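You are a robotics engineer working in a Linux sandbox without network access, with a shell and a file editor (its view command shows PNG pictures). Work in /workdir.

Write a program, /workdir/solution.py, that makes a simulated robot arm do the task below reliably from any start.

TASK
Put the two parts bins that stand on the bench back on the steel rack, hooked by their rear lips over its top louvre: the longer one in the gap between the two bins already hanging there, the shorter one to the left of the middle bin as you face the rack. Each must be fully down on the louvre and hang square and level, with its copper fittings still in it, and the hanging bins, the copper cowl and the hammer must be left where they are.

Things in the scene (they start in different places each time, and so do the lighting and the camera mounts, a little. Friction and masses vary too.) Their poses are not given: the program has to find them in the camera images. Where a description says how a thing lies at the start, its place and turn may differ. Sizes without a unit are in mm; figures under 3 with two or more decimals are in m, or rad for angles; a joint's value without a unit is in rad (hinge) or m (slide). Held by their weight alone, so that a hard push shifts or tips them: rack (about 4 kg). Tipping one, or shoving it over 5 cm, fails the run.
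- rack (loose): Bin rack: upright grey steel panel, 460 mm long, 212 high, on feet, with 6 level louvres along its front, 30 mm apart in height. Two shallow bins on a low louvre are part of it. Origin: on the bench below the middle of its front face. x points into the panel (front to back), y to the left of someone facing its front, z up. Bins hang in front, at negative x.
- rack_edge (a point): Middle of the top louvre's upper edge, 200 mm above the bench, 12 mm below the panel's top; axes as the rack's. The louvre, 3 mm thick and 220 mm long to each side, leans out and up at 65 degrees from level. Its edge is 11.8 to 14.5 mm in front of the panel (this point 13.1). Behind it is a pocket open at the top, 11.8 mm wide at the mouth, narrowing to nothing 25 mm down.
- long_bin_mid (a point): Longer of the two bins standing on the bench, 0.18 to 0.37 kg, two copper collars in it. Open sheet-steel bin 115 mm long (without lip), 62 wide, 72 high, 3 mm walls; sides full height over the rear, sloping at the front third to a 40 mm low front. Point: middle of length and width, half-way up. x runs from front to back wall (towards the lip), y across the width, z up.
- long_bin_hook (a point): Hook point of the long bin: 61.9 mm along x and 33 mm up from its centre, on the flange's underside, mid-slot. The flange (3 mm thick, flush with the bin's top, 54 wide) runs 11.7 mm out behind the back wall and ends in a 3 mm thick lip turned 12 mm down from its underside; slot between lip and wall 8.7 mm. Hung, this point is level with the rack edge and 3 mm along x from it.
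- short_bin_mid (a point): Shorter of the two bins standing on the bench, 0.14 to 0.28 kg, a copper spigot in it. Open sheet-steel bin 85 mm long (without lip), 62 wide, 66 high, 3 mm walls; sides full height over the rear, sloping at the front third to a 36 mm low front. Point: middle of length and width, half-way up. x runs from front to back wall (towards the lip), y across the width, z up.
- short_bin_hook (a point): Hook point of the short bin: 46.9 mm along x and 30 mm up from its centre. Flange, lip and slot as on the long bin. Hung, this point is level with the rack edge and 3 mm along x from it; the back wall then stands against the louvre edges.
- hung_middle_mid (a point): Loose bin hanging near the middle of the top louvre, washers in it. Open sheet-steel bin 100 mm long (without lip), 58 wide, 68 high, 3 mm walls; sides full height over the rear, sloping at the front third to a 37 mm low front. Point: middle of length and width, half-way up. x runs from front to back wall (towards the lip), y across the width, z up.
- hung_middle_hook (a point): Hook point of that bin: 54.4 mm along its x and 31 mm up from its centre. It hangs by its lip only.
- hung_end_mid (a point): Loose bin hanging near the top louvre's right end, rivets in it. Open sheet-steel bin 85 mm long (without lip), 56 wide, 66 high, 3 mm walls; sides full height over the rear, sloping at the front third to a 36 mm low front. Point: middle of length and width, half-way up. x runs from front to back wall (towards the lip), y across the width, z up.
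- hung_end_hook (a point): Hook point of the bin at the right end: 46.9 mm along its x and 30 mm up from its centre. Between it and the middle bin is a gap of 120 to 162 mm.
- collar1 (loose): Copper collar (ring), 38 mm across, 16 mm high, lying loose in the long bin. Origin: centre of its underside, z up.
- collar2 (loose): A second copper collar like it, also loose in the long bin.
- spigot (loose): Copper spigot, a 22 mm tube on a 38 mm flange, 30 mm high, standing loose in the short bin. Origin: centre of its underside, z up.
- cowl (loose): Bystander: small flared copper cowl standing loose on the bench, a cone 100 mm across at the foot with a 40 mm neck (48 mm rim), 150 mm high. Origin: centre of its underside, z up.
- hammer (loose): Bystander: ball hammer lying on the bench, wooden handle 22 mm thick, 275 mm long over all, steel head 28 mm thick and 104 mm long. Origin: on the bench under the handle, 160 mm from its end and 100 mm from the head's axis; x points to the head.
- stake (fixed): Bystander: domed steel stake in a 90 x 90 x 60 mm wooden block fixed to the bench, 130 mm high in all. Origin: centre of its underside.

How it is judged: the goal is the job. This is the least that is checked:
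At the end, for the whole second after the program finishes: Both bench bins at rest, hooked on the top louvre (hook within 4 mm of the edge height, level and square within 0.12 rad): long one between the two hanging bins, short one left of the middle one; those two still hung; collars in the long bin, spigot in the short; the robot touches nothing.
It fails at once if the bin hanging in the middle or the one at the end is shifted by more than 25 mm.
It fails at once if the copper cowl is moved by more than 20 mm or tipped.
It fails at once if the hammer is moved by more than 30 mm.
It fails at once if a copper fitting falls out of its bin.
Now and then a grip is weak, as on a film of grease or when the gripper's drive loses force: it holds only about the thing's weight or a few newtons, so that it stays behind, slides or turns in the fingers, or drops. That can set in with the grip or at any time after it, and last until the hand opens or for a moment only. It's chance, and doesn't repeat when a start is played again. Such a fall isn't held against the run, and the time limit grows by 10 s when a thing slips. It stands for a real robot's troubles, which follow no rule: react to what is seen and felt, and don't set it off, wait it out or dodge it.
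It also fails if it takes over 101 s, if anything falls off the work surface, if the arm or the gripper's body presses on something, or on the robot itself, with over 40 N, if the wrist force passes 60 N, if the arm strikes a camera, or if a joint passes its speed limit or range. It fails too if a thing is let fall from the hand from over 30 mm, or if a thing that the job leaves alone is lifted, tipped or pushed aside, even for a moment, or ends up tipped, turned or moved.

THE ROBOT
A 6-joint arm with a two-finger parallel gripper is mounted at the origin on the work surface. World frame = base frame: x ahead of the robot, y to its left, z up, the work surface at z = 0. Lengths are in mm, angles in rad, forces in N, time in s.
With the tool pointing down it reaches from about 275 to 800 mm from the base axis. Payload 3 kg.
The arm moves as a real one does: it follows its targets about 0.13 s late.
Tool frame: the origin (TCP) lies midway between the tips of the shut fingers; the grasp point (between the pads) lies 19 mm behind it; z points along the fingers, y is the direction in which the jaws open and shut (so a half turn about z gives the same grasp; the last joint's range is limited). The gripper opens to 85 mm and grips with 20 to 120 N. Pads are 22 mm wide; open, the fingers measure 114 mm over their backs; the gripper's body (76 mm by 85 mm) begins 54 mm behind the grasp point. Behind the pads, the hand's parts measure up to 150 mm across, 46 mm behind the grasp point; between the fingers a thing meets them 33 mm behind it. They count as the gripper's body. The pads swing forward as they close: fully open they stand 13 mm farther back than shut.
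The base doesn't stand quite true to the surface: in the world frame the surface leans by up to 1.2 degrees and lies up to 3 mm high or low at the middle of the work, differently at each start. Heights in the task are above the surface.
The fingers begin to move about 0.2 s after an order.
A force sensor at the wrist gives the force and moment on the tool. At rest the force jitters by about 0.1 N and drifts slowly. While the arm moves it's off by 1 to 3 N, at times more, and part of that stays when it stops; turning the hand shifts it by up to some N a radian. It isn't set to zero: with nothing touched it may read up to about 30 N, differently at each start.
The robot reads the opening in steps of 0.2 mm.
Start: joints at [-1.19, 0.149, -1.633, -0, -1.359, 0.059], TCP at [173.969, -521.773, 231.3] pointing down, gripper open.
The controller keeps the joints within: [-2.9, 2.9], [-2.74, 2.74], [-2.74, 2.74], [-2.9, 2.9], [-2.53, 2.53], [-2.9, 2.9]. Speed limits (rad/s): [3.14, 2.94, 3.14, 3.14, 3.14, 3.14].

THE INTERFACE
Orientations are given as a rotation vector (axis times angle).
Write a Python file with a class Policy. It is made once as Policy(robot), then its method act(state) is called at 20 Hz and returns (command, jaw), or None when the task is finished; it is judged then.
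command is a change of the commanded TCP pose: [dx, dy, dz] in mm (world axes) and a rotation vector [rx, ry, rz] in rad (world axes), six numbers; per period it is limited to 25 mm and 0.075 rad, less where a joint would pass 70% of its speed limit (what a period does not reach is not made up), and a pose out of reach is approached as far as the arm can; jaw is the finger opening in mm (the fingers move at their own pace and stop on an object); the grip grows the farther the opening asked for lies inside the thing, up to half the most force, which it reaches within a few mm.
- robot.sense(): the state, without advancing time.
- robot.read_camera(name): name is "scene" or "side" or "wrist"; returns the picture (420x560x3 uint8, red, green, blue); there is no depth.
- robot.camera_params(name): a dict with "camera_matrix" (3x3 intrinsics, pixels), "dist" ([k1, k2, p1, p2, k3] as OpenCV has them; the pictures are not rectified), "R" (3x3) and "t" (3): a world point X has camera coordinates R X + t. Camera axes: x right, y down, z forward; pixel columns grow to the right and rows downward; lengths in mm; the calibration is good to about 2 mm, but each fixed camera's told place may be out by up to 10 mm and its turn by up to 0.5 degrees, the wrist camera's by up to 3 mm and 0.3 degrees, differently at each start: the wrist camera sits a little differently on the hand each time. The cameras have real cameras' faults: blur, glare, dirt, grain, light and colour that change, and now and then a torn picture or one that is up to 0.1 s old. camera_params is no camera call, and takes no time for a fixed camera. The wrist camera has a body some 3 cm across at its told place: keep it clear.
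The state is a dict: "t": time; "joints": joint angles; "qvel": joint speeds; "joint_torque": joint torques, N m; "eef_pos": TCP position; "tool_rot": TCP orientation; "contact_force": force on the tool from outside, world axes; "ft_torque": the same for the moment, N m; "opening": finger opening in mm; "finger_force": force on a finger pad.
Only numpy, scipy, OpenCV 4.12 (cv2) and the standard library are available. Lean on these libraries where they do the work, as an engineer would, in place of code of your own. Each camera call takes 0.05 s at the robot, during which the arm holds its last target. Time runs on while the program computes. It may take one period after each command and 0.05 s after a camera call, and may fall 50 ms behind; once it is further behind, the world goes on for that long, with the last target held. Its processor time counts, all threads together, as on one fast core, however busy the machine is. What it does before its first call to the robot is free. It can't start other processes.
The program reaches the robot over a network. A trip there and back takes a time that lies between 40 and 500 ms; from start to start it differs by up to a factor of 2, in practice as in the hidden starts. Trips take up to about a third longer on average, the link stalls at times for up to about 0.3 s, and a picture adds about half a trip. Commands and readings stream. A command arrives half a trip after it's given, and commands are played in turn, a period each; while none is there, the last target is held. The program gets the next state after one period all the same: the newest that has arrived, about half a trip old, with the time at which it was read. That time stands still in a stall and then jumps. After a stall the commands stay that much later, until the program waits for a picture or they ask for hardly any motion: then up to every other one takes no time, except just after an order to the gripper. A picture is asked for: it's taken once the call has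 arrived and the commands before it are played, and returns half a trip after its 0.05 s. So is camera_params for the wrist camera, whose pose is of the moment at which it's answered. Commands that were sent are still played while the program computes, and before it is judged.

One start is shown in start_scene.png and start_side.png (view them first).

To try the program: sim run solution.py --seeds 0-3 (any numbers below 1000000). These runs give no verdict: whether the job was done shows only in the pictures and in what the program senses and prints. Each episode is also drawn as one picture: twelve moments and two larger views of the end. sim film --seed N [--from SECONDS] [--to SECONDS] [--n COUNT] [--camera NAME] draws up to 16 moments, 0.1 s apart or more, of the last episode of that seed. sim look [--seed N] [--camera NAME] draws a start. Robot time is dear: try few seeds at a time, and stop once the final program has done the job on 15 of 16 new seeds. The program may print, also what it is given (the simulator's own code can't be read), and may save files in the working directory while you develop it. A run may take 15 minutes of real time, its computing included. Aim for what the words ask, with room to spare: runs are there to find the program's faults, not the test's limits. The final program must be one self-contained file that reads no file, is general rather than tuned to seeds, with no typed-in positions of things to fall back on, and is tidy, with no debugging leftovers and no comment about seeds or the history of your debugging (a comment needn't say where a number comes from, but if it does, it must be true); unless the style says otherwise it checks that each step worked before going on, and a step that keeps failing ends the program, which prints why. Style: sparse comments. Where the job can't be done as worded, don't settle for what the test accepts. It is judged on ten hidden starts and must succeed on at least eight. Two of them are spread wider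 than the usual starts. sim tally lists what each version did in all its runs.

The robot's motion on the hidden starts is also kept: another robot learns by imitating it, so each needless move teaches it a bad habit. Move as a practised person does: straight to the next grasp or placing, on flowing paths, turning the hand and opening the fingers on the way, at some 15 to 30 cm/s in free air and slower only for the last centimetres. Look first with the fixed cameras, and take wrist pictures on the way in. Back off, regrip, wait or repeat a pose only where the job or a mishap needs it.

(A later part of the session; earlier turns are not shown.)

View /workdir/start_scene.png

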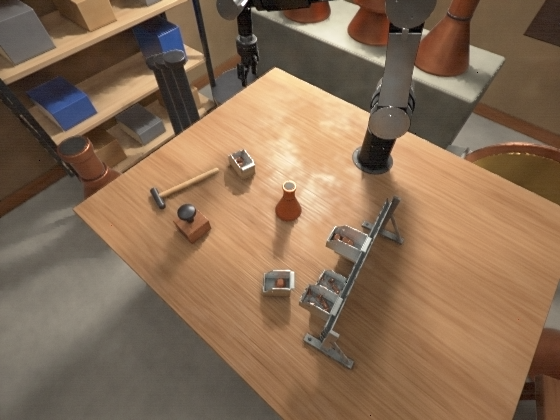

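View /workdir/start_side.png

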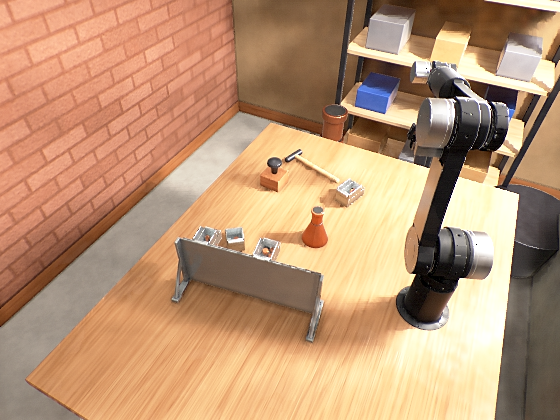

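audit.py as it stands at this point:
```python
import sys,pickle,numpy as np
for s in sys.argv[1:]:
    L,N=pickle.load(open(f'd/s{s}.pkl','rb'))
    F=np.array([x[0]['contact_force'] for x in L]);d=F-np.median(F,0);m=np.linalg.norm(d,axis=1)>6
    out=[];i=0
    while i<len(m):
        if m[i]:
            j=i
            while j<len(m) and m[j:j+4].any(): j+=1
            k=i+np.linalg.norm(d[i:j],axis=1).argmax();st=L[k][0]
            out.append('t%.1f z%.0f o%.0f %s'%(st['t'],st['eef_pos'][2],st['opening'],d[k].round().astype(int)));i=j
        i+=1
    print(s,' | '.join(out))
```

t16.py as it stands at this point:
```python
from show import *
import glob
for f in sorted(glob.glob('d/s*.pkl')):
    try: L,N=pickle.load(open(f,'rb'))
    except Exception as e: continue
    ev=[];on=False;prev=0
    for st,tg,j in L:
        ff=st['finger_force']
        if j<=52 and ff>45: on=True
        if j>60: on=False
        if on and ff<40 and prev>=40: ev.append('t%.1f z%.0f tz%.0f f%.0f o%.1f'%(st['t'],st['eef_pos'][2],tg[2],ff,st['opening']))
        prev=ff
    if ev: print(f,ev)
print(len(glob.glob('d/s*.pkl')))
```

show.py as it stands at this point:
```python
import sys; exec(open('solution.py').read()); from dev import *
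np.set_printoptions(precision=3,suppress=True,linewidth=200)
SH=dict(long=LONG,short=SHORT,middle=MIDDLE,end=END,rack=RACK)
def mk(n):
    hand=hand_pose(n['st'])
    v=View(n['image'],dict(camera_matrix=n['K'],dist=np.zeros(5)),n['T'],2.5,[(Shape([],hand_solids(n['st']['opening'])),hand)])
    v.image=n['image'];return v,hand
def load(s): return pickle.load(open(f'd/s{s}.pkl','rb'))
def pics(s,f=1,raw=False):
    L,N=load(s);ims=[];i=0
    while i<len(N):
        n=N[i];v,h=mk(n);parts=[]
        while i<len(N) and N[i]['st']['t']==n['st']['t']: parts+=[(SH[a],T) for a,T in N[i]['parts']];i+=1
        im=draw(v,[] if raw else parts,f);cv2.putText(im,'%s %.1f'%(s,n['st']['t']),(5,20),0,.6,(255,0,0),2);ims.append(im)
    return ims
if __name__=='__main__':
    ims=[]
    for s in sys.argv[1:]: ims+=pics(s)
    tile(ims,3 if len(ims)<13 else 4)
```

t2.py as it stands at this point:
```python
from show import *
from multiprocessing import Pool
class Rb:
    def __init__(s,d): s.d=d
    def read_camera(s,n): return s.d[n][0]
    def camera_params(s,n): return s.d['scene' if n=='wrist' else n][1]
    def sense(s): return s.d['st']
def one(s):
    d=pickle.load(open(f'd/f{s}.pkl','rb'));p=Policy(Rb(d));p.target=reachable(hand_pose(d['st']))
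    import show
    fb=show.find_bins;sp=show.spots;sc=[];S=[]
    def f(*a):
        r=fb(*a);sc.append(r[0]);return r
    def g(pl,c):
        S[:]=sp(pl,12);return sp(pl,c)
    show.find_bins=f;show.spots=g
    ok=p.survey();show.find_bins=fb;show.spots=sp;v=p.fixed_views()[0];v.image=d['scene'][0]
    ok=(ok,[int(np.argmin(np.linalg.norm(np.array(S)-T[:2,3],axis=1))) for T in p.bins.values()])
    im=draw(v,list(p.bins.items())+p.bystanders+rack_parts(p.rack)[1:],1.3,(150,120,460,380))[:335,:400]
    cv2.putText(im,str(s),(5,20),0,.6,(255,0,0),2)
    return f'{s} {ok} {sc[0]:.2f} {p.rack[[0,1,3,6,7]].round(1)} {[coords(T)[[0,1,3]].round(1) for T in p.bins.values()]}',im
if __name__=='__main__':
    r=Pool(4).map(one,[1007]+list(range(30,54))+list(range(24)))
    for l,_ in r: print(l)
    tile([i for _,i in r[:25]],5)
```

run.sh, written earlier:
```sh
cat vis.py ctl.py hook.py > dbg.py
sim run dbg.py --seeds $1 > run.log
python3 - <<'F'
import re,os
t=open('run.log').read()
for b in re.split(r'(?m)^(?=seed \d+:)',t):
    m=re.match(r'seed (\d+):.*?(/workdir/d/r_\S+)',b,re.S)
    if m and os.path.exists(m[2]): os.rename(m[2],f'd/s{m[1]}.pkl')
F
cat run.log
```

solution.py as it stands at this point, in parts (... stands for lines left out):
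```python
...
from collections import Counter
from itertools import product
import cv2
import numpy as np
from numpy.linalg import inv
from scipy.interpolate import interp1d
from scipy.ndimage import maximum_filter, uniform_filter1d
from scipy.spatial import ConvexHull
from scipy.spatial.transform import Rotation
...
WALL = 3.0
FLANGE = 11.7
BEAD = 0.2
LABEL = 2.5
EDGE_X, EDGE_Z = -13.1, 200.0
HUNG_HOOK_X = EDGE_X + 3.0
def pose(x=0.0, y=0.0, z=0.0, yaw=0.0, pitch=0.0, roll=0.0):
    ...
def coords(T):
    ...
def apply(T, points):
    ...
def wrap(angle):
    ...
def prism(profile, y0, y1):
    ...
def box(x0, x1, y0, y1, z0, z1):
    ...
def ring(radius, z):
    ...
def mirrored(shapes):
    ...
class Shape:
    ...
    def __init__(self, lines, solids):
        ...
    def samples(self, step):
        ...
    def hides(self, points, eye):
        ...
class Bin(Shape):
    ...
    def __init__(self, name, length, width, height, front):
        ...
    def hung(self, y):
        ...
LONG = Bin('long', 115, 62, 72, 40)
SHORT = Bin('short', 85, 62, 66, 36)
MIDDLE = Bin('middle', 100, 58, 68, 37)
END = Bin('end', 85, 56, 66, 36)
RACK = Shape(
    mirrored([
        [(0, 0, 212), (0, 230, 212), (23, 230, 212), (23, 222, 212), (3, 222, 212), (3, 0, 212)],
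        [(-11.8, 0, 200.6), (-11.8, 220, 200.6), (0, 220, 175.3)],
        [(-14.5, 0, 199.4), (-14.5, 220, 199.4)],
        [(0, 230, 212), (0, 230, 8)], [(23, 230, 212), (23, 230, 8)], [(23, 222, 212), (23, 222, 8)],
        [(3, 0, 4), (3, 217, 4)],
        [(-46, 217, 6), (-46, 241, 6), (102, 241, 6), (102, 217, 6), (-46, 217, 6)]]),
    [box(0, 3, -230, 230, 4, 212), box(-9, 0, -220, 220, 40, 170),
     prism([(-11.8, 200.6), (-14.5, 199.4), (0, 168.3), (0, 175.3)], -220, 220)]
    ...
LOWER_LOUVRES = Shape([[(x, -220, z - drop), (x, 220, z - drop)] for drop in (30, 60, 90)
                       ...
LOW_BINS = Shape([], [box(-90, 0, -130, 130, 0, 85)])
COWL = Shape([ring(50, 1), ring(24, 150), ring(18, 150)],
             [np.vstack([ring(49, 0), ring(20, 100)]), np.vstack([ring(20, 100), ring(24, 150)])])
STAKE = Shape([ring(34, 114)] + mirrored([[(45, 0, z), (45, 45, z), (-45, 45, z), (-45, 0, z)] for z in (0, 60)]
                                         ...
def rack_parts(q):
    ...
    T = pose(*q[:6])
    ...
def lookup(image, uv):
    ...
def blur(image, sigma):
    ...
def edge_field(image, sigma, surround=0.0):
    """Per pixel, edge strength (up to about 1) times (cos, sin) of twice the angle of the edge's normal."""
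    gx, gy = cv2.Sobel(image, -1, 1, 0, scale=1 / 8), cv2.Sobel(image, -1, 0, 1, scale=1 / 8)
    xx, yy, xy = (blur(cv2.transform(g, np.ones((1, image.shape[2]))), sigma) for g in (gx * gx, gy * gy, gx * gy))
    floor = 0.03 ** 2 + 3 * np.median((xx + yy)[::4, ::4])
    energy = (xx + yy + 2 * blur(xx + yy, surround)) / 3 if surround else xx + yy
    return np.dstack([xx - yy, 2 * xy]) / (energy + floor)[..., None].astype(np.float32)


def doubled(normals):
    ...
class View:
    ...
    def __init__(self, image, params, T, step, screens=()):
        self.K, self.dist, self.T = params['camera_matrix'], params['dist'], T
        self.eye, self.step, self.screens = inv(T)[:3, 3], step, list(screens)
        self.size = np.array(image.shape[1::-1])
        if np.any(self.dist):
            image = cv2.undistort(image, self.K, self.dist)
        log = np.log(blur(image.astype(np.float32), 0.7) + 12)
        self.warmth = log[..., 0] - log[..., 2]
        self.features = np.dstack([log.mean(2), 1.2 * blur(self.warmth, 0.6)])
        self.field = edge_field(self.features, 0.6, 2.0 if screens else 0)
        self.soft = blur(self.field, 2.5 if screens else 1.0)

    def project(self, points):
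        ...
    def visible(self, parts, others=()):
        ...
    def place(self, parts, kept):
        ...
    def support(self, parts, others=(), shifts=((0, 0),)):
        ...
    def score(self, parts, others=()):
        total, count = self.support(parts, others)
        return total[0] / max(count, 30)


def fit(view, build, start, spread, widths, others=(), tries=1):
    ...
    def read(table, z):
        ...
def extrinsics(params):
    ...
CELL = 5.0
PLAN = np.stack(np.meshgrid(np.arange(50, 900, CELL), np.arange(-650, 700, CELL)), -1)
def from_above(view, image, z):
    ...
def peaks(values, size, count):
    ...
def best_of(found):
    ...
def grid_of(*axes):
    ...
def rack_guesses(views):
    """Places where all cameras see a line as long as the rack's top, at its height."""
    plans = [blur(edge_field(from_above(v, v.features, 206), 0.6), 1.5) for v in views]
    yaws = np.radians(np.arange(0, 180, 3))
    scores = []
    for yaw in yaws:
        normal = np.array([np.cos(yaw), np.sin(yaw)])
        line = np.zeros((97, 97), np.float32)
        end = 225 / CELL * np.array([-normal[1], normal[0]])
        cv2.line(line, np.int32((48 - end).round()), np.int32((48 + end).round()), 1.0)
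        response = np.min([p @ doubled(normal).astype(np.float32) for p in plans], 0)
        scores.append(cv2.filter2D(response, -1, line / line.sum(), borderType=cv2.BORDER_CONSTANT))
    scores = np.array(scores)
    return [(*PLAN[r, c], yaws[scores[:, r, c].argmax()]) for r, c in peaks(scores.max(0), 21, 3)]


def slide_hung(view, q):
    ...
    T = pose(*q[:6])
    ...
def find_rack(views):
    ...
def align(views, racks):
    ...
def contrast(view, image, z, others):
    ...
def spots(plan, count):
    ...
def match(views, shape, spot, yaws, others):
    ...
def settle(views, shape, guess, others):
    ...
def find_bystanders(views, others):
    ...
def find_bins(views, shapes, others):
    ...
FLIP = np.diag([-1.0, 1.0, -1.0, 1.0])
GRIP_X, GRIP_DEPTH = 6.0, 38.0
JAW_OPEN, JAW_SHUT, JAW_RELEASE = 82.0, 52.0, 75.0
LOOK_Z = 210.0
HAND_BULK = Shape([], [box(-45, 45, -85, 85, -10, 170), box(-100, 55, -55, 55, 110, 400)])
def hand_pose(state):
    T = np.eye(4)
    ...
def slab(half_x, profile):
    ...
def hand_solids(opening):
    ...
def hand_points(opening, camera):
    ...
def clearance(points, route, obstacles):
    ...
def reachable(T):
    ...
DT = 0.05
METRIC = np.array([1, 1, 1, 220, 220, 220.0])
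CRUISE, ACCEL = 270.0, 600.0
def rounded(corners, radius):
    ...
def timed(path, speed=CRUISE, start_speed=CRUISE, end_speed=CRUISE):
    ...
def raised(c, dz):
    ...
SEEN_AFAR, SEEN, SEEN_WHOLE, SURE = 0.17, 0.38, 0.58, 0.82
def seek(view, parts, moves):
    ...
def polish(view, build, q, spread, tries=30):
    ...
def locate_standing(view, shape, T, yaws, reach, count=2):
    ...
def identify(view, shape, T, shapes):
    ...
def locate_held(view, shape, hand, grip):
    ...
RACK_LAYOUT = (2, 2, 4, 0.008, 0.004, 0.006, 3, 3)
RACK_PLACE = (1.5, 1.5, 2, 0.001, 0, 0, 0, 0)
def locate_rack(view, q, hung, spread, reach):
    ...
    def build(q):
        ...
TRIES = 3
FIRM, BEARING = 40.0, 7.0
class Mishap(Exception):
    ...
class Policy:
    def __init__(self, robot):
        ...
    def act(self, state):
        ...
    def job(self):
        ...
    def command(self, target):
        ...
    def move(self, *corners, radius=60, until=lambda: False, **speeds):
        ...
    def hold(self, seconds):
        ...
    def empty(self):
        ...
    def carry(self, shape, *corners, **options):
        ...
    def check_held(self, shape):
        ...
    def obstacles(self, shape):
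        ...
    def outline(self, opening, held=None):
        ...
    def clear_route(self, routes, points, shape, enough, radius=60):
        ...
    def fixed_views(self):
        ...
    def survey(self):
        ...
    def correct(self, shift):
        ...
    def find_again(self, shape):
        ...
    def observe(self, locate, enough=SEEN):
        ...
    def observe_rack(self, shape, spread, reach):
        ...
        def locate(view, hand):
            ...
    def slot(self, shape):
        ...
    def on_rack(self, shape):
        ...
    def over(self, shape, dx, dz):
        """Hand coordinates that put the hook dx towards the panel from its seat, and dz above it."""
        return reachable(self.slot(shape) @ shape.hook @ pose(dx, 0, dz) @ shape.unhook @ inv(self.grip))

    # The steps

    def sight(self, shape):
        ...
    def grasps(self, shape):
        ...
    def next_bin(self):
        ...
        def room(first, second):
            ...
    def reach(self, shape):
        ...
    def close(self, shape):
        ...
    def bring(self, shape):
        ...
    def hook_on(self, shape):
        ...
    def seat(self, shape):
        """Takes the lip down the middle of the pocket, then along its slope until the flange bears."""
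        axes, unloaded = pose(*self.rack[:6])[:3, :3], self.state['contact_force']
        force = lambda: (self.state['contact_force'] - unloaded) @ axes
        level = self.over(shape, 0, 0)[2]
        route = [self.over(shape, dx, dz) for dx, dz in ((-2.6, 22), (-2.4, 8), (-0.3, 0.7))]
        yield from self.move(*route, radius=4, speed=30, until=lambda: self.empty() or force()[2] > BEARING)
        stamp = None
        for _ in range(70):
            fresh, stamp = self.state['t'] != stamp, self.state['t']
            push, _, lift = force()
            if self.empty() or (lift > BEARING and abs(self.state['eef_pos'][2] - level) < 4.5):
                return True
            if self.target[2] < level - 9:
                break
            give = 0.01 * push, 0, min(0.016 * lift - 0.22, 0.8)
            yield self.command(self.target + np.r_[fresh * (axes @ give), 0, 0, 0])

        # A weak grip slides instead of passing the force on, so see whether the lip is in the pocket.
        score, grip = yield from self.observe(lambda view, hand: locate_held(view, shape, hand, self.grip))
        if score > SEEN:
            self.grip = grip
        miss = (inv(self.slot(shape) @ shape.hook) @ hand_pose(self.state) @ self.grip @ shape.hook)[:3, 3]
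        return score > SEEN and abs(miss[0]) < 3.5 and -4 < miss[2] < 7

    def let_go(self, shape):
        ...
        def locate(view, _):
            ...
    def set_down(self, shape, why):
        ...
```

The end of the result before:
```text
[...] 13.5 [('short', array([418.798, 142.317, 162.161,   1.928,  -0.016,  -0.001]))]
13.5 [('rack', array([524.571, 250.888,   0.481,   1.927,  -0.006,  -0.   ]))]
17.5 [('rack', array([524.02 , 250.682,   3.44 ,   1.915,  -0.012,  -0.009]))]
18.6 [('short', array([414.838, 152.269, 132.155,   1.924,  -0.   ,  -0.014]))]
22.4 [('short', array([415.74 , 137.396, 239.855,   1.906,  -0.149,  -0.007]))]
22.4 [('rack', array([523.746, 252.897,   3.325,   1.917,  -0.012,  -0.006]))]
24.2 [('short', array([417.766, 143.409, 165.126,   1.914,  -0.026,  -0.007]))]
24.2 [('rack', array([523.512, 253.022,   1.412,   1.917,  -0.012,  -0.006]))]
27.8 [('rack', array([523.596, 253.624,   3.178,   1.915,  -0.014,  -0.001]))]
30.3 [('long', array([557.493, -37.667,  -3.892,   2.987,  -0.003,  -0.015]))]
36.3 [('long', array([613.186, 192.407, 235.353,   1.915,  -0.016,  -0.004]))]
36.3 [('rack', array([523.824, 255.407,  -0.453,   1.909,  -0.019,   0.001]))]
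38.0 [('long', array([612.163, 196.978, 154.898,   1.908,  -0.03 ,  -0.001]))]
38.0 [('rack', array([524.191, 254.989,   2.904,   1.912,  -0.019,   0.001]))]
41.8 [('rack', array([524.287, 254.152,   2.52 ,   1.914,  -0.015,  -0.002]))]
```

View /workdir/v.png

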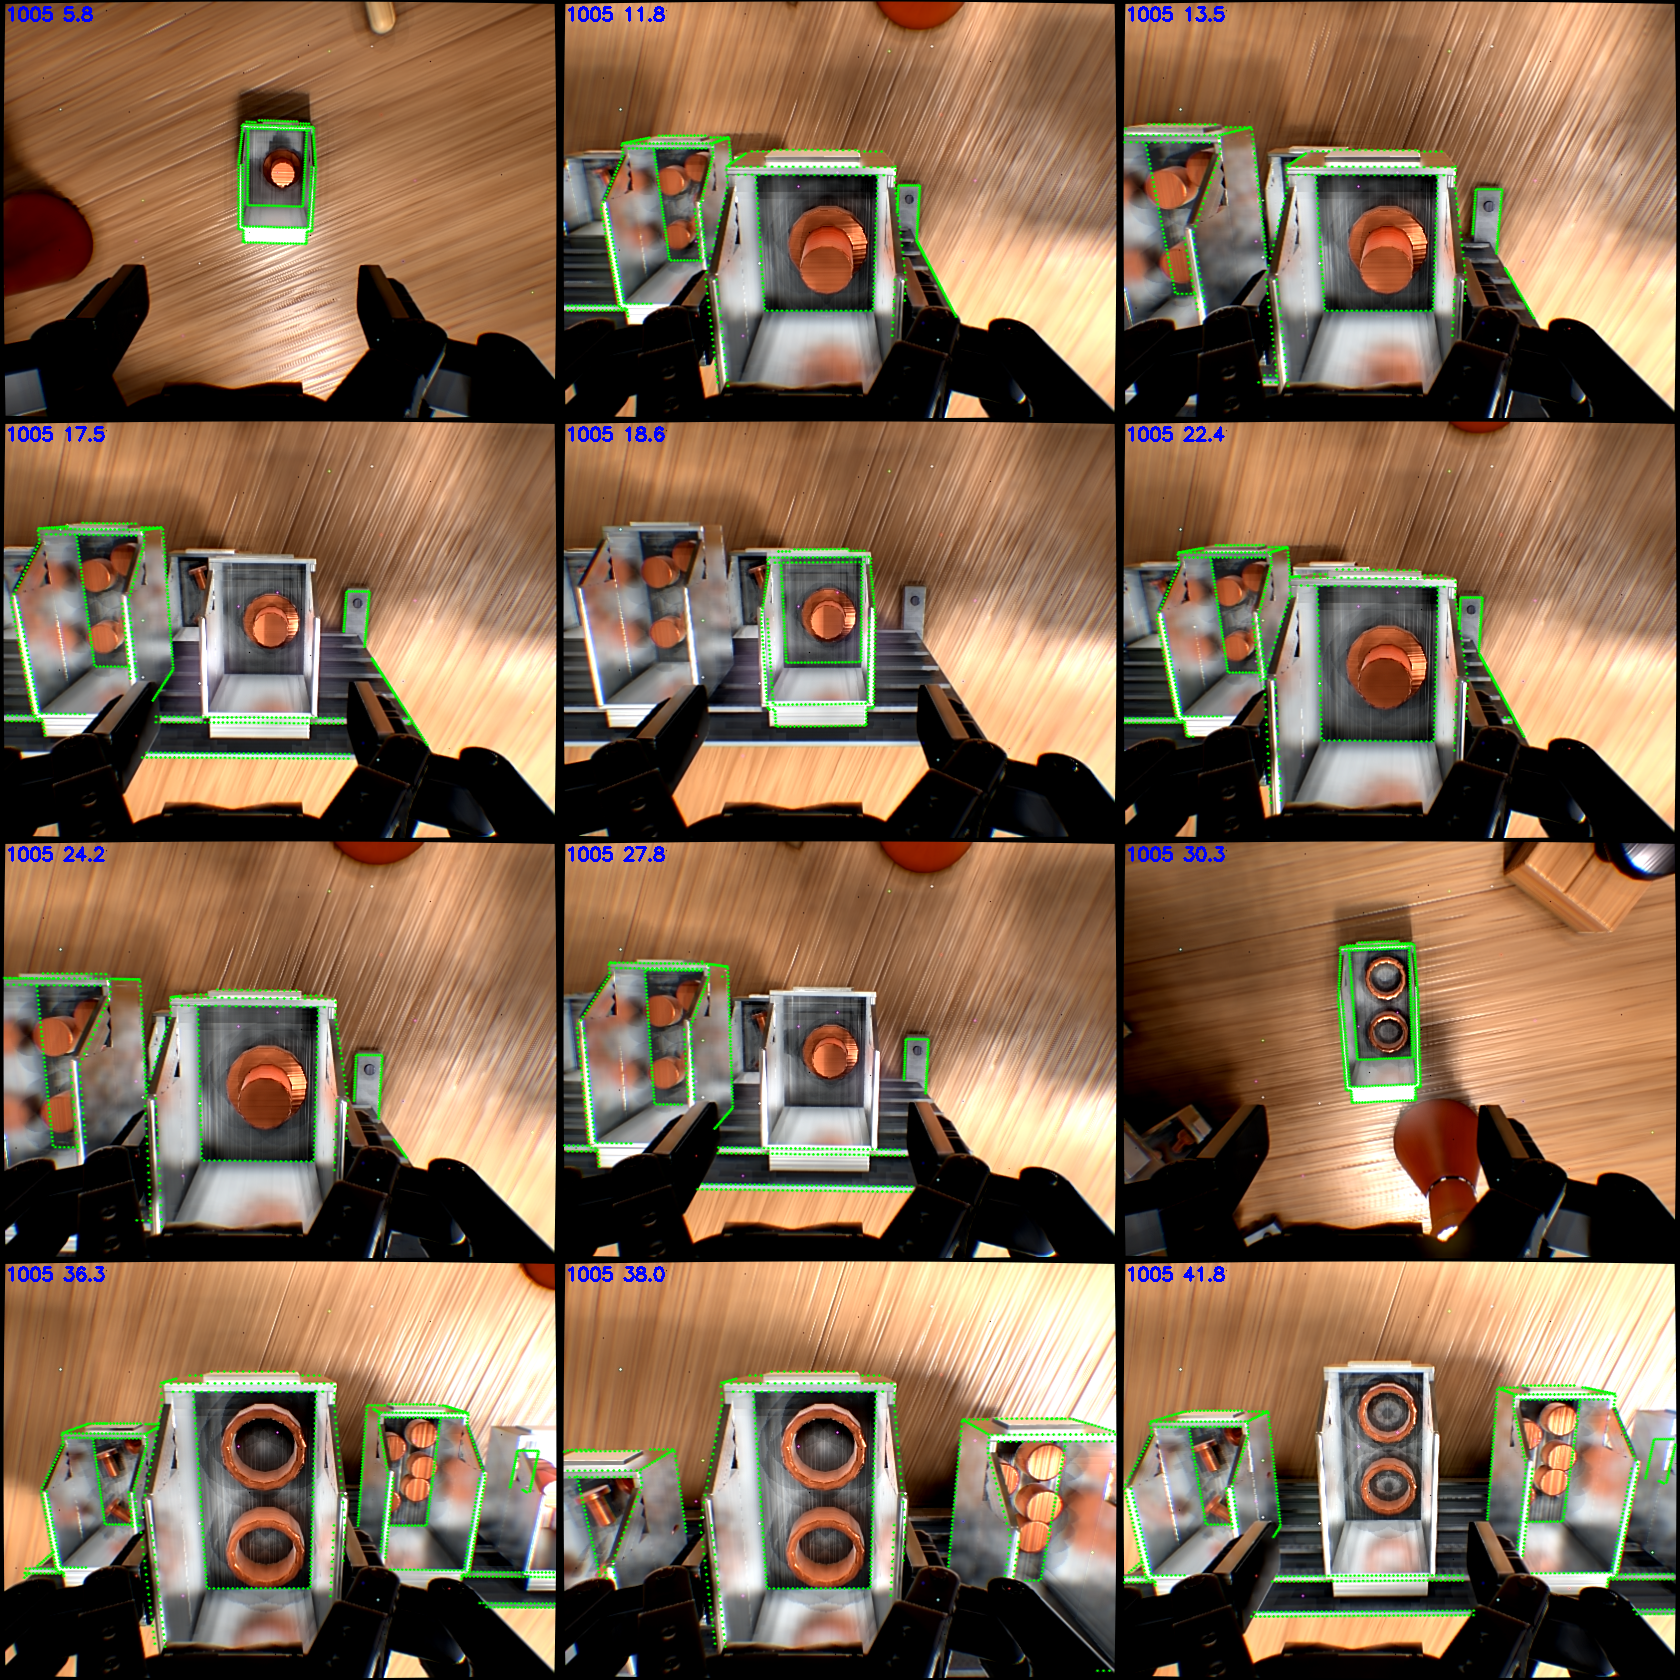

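```bash
cd /workdir && python3 - <<'E'
s=open('solution.py').read()
s=s.replace('''        """Hand coordinates that put the hook dx towards the panel from its seat, and dz above it."""
        return reachable(self.slot(shape) @ shape.hook @ pose(dx, 0, dz) @ shape.unhook @ inv(self.grip))
''','''        """Hand coordinates that put the hook dx towards the panel from its seat, and dz above it.

        The bin's front is a little high, which keeps its heel off the lower louvres.
        """
        return reachable(self.slot(shape) @ shape.hook @ pose(dx, 0, dz, 0, 0.025) @ shape.unhook @ inv(self.grip))
''').replace('((-2.6, 22), (-2.4, 8), (-0.3, 0.7))','((-2.1, 22), (-2.0, 8), (-0.1, 0.7))')
open('solution.py','w').write(s)
E
for s in 31 34 50; do bash run.sh $s | grep -v "held\|stand"; done; python3 audit.py 31 34 50; python3 t16.py; awk 'length>120' solution.py
```

```text
seed 31: ran (33.28 s, 3.67 s of it while the program computed)
  peaks (forces smoothed over 0.04 s; joint_speed as a share of its limit): {'wrist_N': 19.76, 'joint_speed': 0.38}
  printed:
    /workdir/d/r_1799226684593812895.pkl
    12.9 rack 0.7549150243976709 [ 549.756  251.759    2.749    1.859   -0.007   -0.02    20.183 -171.969] [550.093 236.79  202.611]
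    14.7 rack 0.6537585749189709 [ 550.485  252.183    3.301    1.857   -0.007   -0.02    20.183 -171.969] [550.803 237.213 203.163]
    seat True 66.87818884849548 [ 0.071 -0.323 -0.918  0.     0.026 -0.001]
    18.9 rack 0.712554167961801 [ 548.973  252.512    3.512    1.857   -0.01    -0.021   20.029 -172.247] [549.284 236.921 203.326]
    The long bin hangs: hook -0.3 mm from the edge height, square and level within 0.010 rad.
    26.4 rack 0.6958748114785771 [ 548.879  253.488    0.352    1.857   -0.01    -0.021   20.029 -172.247] [549.185 237.897 200.167]
    28.1 rack 0.6643883516667314 [ 549.914  252.209    1.805    1.857   -0.01    -0.021   20.029 -172.247] [550.218 236.617 201.619]
    seat True 65.85095554590225 [ 0.021 -0.079  0.483 -0.     0.025 -0.   ]
    31.8 rack 0.7313827036857702 [ 550.427  250.806    3.208    1.86    -0.005   -0.017   21.99  -172.247] [551.175 236.34  203.106]
    The short bin hangs: hook +0.1 mm from the edge height, square and level within 0.012 rad.
seed 31 drawn, picture: /workdir/pics/film_93_31.png
1 run
seed 34: ran (34.49 s, 3.82 s of it while the program computed)
  peaks (forces smoothed over 0.04 s; joint_speed as a share of its limit): {'wrist_N': 22.32, 'joint_speed': 0.37}
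  printed:
    /workdir/d/r_1799226733668054326.pkl
    13.0 rack 0.8235905784742107 [ 449.429  285.966   -2.368    1.924   -0.006    0.006   35.031 -158.647] [455.537 273.004 197.541]
    14.8 rack 0.6466558174371453 [ 449.392  286.412   -0.325    1.926   -0.006    0.006   35.031 -158.647] [455.534 273.467 199.584]
    seat True 66.80214938765857 [ 0.3   -0.455 -1.307  0.001  0.026 -0.002]
    19.3 rack 0.7530478674790648 [ 448.546  287.12    -0.8      1.926   -0.011    0.006   35.345 -158.691] [455.007 273.361 199.045]
    The long bin hangs: hook +0.0 mm from the edge height, square and level within 0.003 rad.
    27.8 rack 0.7011090494852374 [ 447.543  287.779   -3.75     1.926   -0.011    0.006   35.345 -158.691] [454.007 274.022 196.095]
    29.6 rack 0.6071950720818543 [ 450.391  288.187   -4.552    1.926   -0.011    0.006   35.345 -158.691] [456.846 274.425 195.292]
    seat True 66.57623061910272 [-0.169 -0.328  2.381  0.001  0.026 -0.001]
    33.0 rack 0.7455527645451943 [ 450.416  286.543   -0.709    1.922   -0.005   -0.004   35.484 -158.691] [454.531 273.131 199.222]
    The short bin hangs: hook +0.5 mm from the edge height, square and level within 0.004 rad.
seed 34 drawn, picture: /workdir/pics/film_94_34.png
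1 run
seed 50: ran (31.84 s, 4.58 s of it while the program computed)
  peaks (forces smoothed over 0.04 s; joint_speed as a share of its limit): {'wrist_N': 12.25, 'joint_speed': 0.28}
  printed:
    /workdir/d/r_1799226785335086631.pkl
    12.9 rack 0.551953412477585 [ 564.48   218.189   -0.594    2.032   -0.011    0.002   31.982 -172.587] [571.532 204.83  199.258]
    14.7 rack 0.40617532202061807 [ 564.588  218.522    0.395    2.034   -0.011    0.002   31.982 -172.587] [571.66  205.174 200.247]
    seat True 66.0688841342926 [-0.115 -0.07  -0.143  0.     0.026 -0.   ]
    18.6 rack 0.49381406853411014 [ 563.406  219.469    0.555    2.033   -0.019    0.003   32.449 -172.63 ] [571.468 204.701 200.269]
    The long bin hangs: hook +0.3 mm from the edge height, square and level within 0.008 rad.
    24.9 rack 0.4942674793217569 [ 564.899  218.929    0.058    2.032   -0.019    0.003   32.449 -172.63 ] [572.955 204.158 199.772]
    26.7 rack 0.4247318511086661 [ 564.882  219.047   -0.469    2.031   -0.019    0.003   32.449 -172.63 ] [572.923 204.268 199.245]
    seat True 43.23689650394954 [-0.525 -0.119  0.338  0.     0.027 -0.   ]
    30.4 rack 0.5184835968582949 [ 565.66   219.22     1.575    2.032   -0.019   -0.002   34.187 -172.63 ] [572.833 203.921 201.284]
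    The short bin hangs: hook +0.6 mm from the edge height, square and level within 0.005 rad.
seed 50 drawn, picture: /workdir/pics/film_95_50.png
1 run
31 t8.0 z30 o61 [ 3 -2 24] | t8.4 z32 o61 [ 4 -4  1] | t17.6 z171 o61 [-4  2 11] | t23.3 z29 o61 [ 2  3 14] | t30.4 z164 o61 [-5 -5 20]
34 t18.1 z164 o61 [-6  3 14] | t24.2 z24 o61 [4 0 6] | t31.8 z163 o61 [-4 -2 24]
50 t8.5 z30 o61 [ 4 -5 13] | t17.2 z165 o61 [-4  1 11] | t22.7 z28 o61 [ 3 -1 11] | t28.7 z166 o61 [-1  0  6] | t29.0 z164 o61 [-1 -1  8]
d/s12.pkl ['t8.6 z183 tz192 f18 o61.8']
d/s13.pkl ['t26.2 z229 tz193 f30 o61.6']
d/s31.pkl ['t8.3 z31 tz37 f35 o61.6']
d/s46.pkl ['t28.6 z169 tz160 f17 o61.8']
d/s5.pkl ['t8.7 z20 tz42 f35 o61.6']
d/s6.pkl ['t8.4 z32 tz55 f32 o61.6']
29
```

```bash
cd /workdir && grep "held\|stand" run.log; python3 show.py 50
```

View /workdir/v.png

```text
    6.0 stand 0.752316607954164 [ 529.753 -355.124   -5.359    3.06    -0.007   -0.009] long [ 525.964 -344.112    0.       3.112    0.       0.   ]
    12.9 held 0.6641460690341497 [ -6.374   2.015 -33.721  -0.001  -0.002  -0.001]
    14.7 held 0.648982076682768 [ -6.272   1.976 -33.8    -0.001  -0.002  -0.002]
    20.6 stand 0.8246936308780388 [540.286 -32.034  -2.258   2.137  -0.009  -0.006] short [542.855 -37.067   0.      2.111   0.      0.   ]
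    24.9 held 0.7751665558854898 [ -6.038   2.701 -29.034  -0.006  -0.012  -0.001]
    26.7 held 0.7786416521967726 [ -6.012   2.711 -28.968  -0.006  -0.013  -0.001]
```

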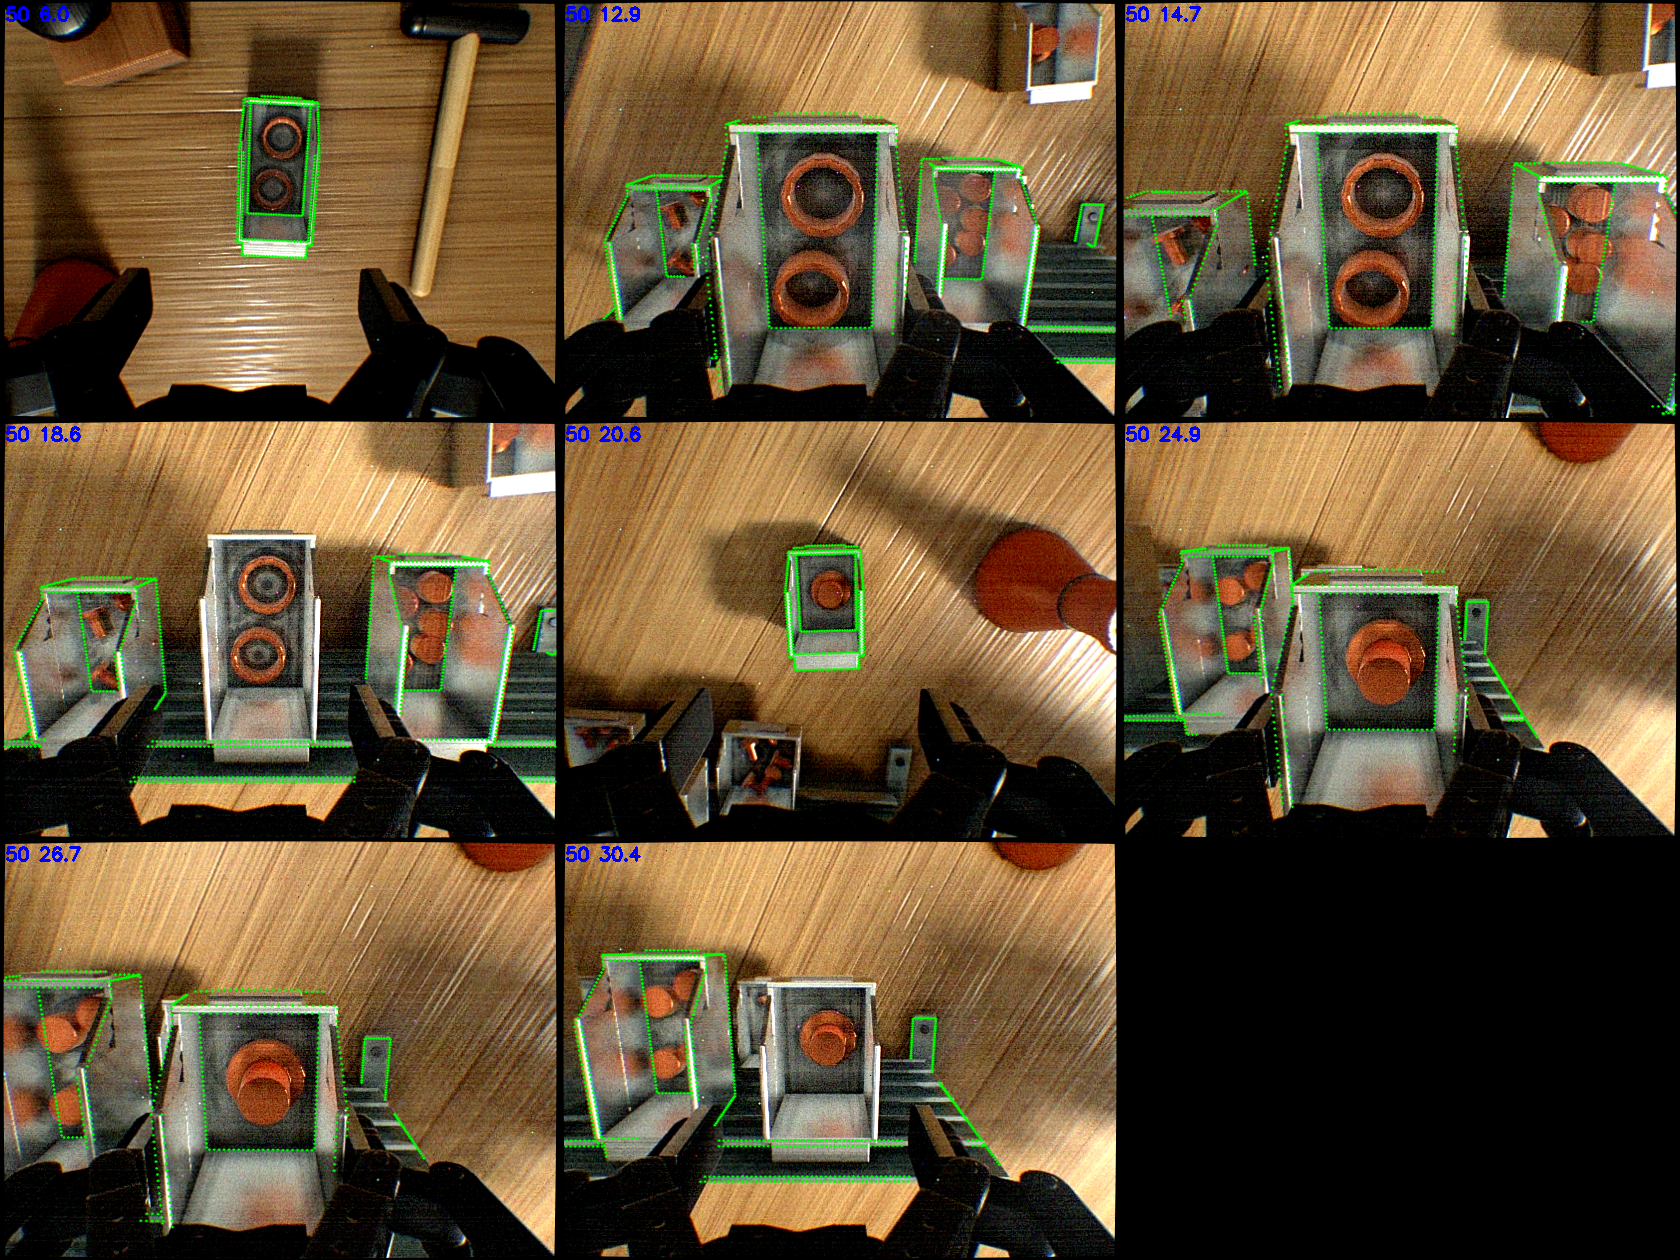

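```bash
cd /workdir && cat hook.py; cat > t17.py <<'E'
from show import *
import glob
from multiprocessing import Pool
def floor(v):
    im=v.features
    gx, gy = cv2.Sobel(im, -1, 1, 0, scale=1 / 8), cv2.Sobel(im, -1, 0, 1, scale=1 / 8)
    return 0.03**2+3*np.median(blur((gx*gx+gy*gy).sum(2),0.6)[::4,::4])
def one(a):
    s,sig=a
    L,N=load(s);out=[];rng=np.random.default_rng(1);held=None
    for i,n in enumerate(N):
        n=dict(n);n['image']=np.clip(n['image']+sig*rng.normal(size=n['image'].shape),0,255).astype(np.uint8)
        v,h=mk(n);name,T=n['parts'][0]
        if name!='rack':
            if n['st']['opening']>70:
                held=None
                sc=locate_standing(v,SH[name],T,[0],6)[0]
                w=max(locate_standing(v,SH[name],T@pose(0,dy),[0,.5],30)[0] for dy in (-110,110))
                out.append('S%.2f/%.2f'%(sc,w))
            else: held=(SH[name],T,n['st']['t']); out.append('H%.2f'%v.score([(SH[name].in_hand,T)]))
            continue
        if not held or held[2]!=n['st']['t']: continue
        v.screens.append(held[:2])
        ys=[(inv(T)@P)[1,3] for _,P in n['parts'][1:3]];q=np.r_[coords(T),ys]
        sc,r=locate_rack(v,q,{},RACK_PLACE,6)
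        w=max(locate_rack(v,q+np.r_[d,np.zeros(6)],{},RACK_PLACE,6)[0] for d in ((25,0),(0,25),(-25,0),(0,-25)))
        out.append('R%.2f/%.2f e%.1f'%(sc,w,np.linalg.norm((r-q)[:2])))
    return '%s sig%d fl%.3f '%(s,sig,floor(v)**.5)+' '.join(out)
if __name__=='__main__':
    for l in Pool(4).map(one,[(s,g) for s in (50,46,34,16,20,21) for g in (0,10,20)]): print(l)
E
OMP_NUM_THREADS=1 python3 t17.py
```

```text

import pickle, time
np.set_printoptions(precision=3,suppress=True,linewidth=200)
_vi=View.__init__
def _init(s,image,params,*a):
    _vi(s,image,params,*a); s.image=cv2.undistort(image,s.K,s.dist); s.raw=(image,params)
View.__init__=_init
ME=[]
def _w(name,f):
    g=globals()[name]
    def h(*a):
        r=g(*a); ME[0].note(*f(r,*a)); return r
    globals()[name]=h
_w('identify',lambda r,v,sh,T,_:('stand',v,[(r[2],r[1])],r[0],coords(r[1]),r[2].name,coords(T)))
_w('locate_held',lambda r,v,sh,h,g:('held',v,[(sh,h@r[1])],r[0],coords(r[1])))
_w('locate_rack',lambda r,v,*a:('rack',v,rack_parts(r[1]),r[0],r[1],coords(pose(*r[1][:6])@pose(-13,0,200))[:3]))
_P=Policy
class Policy(_P):
    def __init__(s,r):
        super().__init__(r); ME[:]=[s]; s.L=[];s.N=[];s.name='/workdir/d/r_%d.pkl'%time.time_ns();print(s.name)
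    def note(s,tag,view,parts,*a):
        print('%.1f'%s.state['t'],tag,*a)
        s.N.append(dict(tag=tag,image=view.image,T=view.T,K=view.K,st=s.state,parts=[(getattr(p,'name','rack'),T) for p,T in parts],a=a))
    def seat(s,shape):
        r=yield from _P.seat(s,shape)
        print('seat',r,s.state['finger_force'],coords(inv(s.slot(shape) @ shape.hook) @ hand_pose(s.state) @ s.grip @ shape.hook));return r
    def act(s,st):
        r=None
        try:
            r=super().act(st)
        finally:
            s.L.append((st,s.target.copy(),s.jaw))
            if r is None: pickle.dump((s.L,s.N),open(s.name,'wb'))
        return r
50 sig0 fl0.170 S0.75/0.14 H0.66 R0.55/0.27 e0.1 H0.65 R0.40/0.13 e0.1 S0.83/0.24 H0.78 R0.45/0.19 e0.1 H0.78 R0.42/0.20 e0.1
50 sig10 fl0.202 S0.60/0.13 H0.57 R0.47/0.23 e0.0 H0.57 R0.35/0.12 e0.0 S0.71/0.22 H0.68 R0.39/0.16 e0.0 H0.69 R0.37/0.20 e0.1
50 sig20 fl0.254 S0.44/0.09 H0.46 R0.36/0.18 e0.0 H0.46 R0.27/0.10 e0.1 S0.56/0.18 H0.54 R0.31/0.13 e0.1 H0.56 R0.29/0.17 e0.3
46 sig0 fl0.107 S0.91/0.32 H0.73 R0.65/0.34 e0.1 H0.73 R0.57/0.20 e0.1 S0.95/0.16 H0.96 R0.63/0.28 e0.2 H0.92 R0.69/0.27 e0.1
46 sig10 fl0.170 S0.78/0.28 H0.59 R0.53/0.27 e0.0 H0.59 R0.47/0.16 e0.1 S0.84/0.13 H0.77 R0.50/0.23 e0.1 H0.74 R0.54/0.23 e0.2
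46 sig20 fl0.233 S0.63/0.22 H0.48 R0.42/0.22 e0.1 H0.49 R0.38/0.13 e0.1 S0.72/0.13 H0.59 R0.38/0.18 e0.1 H0.57 R0.41/0.15 e0.1
34 sig0 fl0.088 S0.90/0.11 H0.78 R0.82/0.41 e0.1 H0.79 R0.65/0.24 e0.1 S0.99/0.27 H0.79 R0.60/0.24 e0.0 H0.83 R0.60/0.23 e0.2
34 sig10 fl0.121 S0.77/0.09 H0.68 R0.72/0.36 e0.2 H0.69 R0.56/0.21 e0.1 S0.86/0.22 H0.68 R0.51/0.19 e0.1 H0.73 R0.51/0.21 e0.1
34 sig20 fl0.168 S0.64/0.07 H0.56 R0.60/0.31 e0.2 H0.58 R0.47/0.18 e0.1 S0.72/0.18 H0.54 R0.41/0.16 e0.1 H0.58 R0.41/0.14 e0.2
16 sig0 fl0.082 S1.06/0.17 H0.99 R0.84/0.39 e0.0 H1.01 R0.77/0.26 e0.1 S1.01/0.64 S0.95/0.07 H0.94 R0.53/0.22 e0.4 H0.86 R0.71/0.28 e0.1 S1.00/0.82
16 sig10 fl0.124 S0.94/0.07 H0.83 R0.72/0.33 e0.1 H0.84 R0.63/0.21 e0.0 S0.88/0.54 S0.77/0.07 H0.80 R0.46/0.20 e0.4 H0.70 R0.60/0.24 e0.1 S0.86/0.69
16 sig20 fl0.187 S0.76/0.05 H0.63 R0.57/0.25 e0.1 H0.63 R0.47/0.15 e0.1 S0.72/0.42 S0.57/0.06 H0.61 R0.36/0.16 e0.2 H0.51 R0.46/0.22 e0.1 S0.68/0.52
20 sig0 fl0.116 S0.98/0.26 H0.84 R0.90/0.46 e0.2 H0.90 R0.75/0.32 e0.1 S0.94/0.57 S0.93/0.34 H0.76 R0.52/0.24 e0.2 H0.75 R0.63/0.22 e0.1 S0.90/0.74
20 sig10 fl0.191 S0.78/0.19 H0.63 R0.70/0.35 e0.1 H0.69 R0.59/0.23 e0.2 S0.75/0.43 S0.77/0.27 H0.55 R0.42/0.20 e0.2 H0.56 R0.49/0.17 e0.1 S0.73/0.59
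20 sig20 fl0.262 S0.58/0.15 H0.46 R0.51/0.24 e0.1 H0.51 R0.44/0.17 e0.3 S0.59/0.31 S0.57/0.17 H0.39 R0.32/0.16 e0.1 H0.39 R0.37/0.14 e0.2 S0.57/0.41
21 sig0 fl0.117 S0.97/0.22 H0.79 R0.86/0.36 e0.1 H0.84 R0.75/0.25 e0.0 S0.98/0.47 S0.99/0.32 H0.81 R0.56/0.22 e0.1 H0.80 R0.66/0.26 e0.1 S0.91/0.70
21 sig10 fl0.200 S0.77/0.16 H0.58 R0.65/0.27 e0.1 H0.59 R0.54/0.21 e0.1 S0.74/0.35 S0.79/0.28 H0.60 R0.42/0.16 e0.2 H0.58 R0.48/0.18 e0.1 S0.70/0.53
21 sig20 fl0.274 S0.57/0.12 H0.40 R0.45/0.18 e0.2 H0.40 R0.36/0.15 e0.2 S0.53/0.24 S0.59/0.23 H0.41 R0.29/0.12 e0.1 H0.40 R0.33/0.13 e0.1 S0.52/0.37
```

```bash
cd /workdir && OMP_NUM_THREADS=1 python3 t2.py > before.txt; python3 - <<'E'
s=open('solution.py').read()
def rep(a,b):
    global s
    assert s.count(a)==1,a
    s=s.replace(a,b)
rep('''    """Per pixel, edge strength (up to about 1) times (cos, sin) of twice the angle of the edge's normal."""''',
'''    """Per pixel, edge strength (up to about 1) times (cos, sin) of twice its normal's angle; and the grain."""''')
rep('''(energy + floor)[..., None].astype(np.float32)
''','''(energy + floor)[..., None].astype(np.float32), np.sqrt(floor)
''')
rep('self.field = edge_field(','self.field, self.grain = edge_field(')
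rep("v.features, 206), 0.6), 1.5)","v.features, 206), 0.6)[0], 1.5)")
rep('''        total, count = self.support(parts, others)
        return total[0] / max(count, 30)
''','''        """Mean edge response under the outline, made up for what heavy grain takes from it."""
        total, count = self.support(parts, others)
        return total[0] / max(count, 30) * max(1.0, self.grain / 0.15)
''')
rep('''    return np.dstack([xx - yy, 2 * xy]) / (energy + floor)[..., None].astype(np.float32), np.sqrt(floor)''','''    return np.dstack([xx - yy, 2 * xy]) / (energy + floor)[..., None].astype(np.float32), np.sqrt(floor)''')
open('solution.py','w').write(s)
E
OMP_NUM_THREADS=1 python3 t2.py > after.txt; diff before.txt after.txt; OMP_NUM_THREADS=1 python3 t17.py; awk 'length>120' solution.py; python3 -m pyflakes solution.py 2>&1 | head
```

```text
50 sig0 fl0.170 S0.75/0.14 H0.75 R0.62/0.31 e0.1 H0.75 R0.47/0.15 e0.1 S0.83/0.24 H0.81 R0.47/0.20 e0.1 H0.83 R0.45/0.22 e0.1
50 sig10 fl0.202 S0.82/0.17 H0.81 R0.66/0.33 e0.0 H0.82 R0.49/0.17 e0.0 S0.92/0.28 H0.87 R0.51/0.21 e0.0 H0.90 R0.48/0.26 e0.1
50 sig20 fl0.254 S0.82/0.17 H0.83 R0.64/0.33 e0.0 H0.83 R0.48/0.18 e0.1 S0.95/0.30 H0.89 R0.51/0.21 e0.1 H0.92 R0.48/0.28 e0.3
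46 sig0 fl0.107 S0.91/0.32 H0.73 R0.65/0.34 e0.1 H0.73 R0.57/0.20 e0.1 S0.95/0.16 H0.96 R0.63/0.28 e0.2 H0.92 R0.69/0.27 e0.1
46 sig10 fl0.170 S0.78/0.28 H0.59 R0.53/0.27 e0.0 H0.59 R0.47/0.16 e0.1 S0.84/0.13 H0.79 R0.52/0.24 e0.1 H0.76 R0.57/0.24 e0.2
46 sig20 fl0.233 S0.83/0.28 H0.59 R0.52/0.27 e0.1 H0.60 R0.47/0.16 e0.1 S0.82/0.15 H0.84 R0.55/0.26 e0.1 H0.79 R0.59/0.22 e0.1
34 sig0 fl0.088 S0.90/0.11 H0.78 R0.82/0.41 e0.1 H0.79 R0.65/0.24 e0.1 S0.99/0.27 H0.79 R0.60/0.24 e0.0 H0.83 R0.60/0.23 e0.2
34 sig10 fl0.121 S0.81/0.10 H0.68 R0.72/0.36 e0.2 H0.69 R0.56/0.21 e0.1 S0.86/0.22 H0.68 R0.51/0.19 e0.1 H0.73 R0.51/0.21 e0.1
34 sig20 fl0.168 S0.89/0.10 H0.67 R0.71/0.37 e0.2 H0.66 R0.53/0.21 e0.1 S0.87/0.22 H0.60 R0.46/0.17 e0.1 H0.65 R0.46/0.16 e0.2
16 sig0 fl0.082 S1.06/0.17 H0.99 R0.84/0.39 e0.0 H1.01 R0.77/0.26 e0.1 S1.01/0.64 S0.95/0.07 H0.94 R0.53/0.22 e0.4 H0.86 R0.71/0.28 e0.1 S1.00/0.82
16 sig10 fl0.124 S0.94/0.07 H0.83 R0.72/0.33 e0.1 H0.84 R0.63/0.21 e0.0 S0.88/0.54 S0.77/0.07 H0.80 R0.46/0.20 e0.4 H0.70 R0.60/0.24 e0.1 S0.86/0.69
16 sig20 fl0.187 S0.90/0.06 H0.67 R0.61/0.26 e0.1 H0.71 R0.53/0.17 e0.1 S0.81/0.47 S0.64/0.07 H0.72 R0.43/0.19 e0.2 H0.62 R0.57/0.27 e0.1 S0.85/0.65
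20 sig0 fl0.116 S0.98/0.26 H0.84 R0.90/0.46 e0.2 H0.90 R0.75/0.32 e0.1 S0.94/0.57 S0.93/0.34 H0.76 R0.52/0.24 e0.2 H0.75 R0.63/0.22 e0.1 S0.90/0.74
20 sig10 fl0.191 S0.92/0.23 H0.82 R0.92/0.46 e0.1 H0.90 R0.76/0.30 e0.2 S0.99/0.56 S0.87/0.30 H0.68 R0.52/0.24 e0.2 H0.67 R0.59/0.20 e0.1 S0.93/0.75
20 sig20 fl0.262 S1.01/0.25 H0.84 R0.94/0.45 e0.1 H0.92 R0.79/0.31 e0.3 S1.07/0.57 S0.99/0.29 H0.66 R0.55/0.27 e0.1 H0.65 R0.62/0.23 e0.2 S1.00/0.72
21 sig0 fl0.117 S0.97/0.22 H0.79 R0.86/0.36 e0.1 H0.84 R0.75/0.25 e0.0 S0.98/0.47 S0.99/0.32 H0.81 R0.56/0.22 e0.1 H0.80 R0.66/0.26 e0.1 S0.91/0.70
21 sig10 fl0.200 S1.06/0.22 H0.76 R0.85/0.35 e0.1 H0.76 R0.69/0.27 e0.1 S0.99/0.46 S1.10/0.39 H0.77 R0.54/0.21 e0.2 H0.76 R0.63/0.24 e0.1 S0.93/0.70
21 sig20 fl0.274 S1.12/0.24 H0.75 R0.85/0.34 e0.2 H0.73 R0.67/0.28 e0.2 S1.00/0.46 S1.19/0.46 H0.74 R0.53/0.21 e0.1 H0.72 R0.60/0.24 e0.1 S0.95/0.68
```

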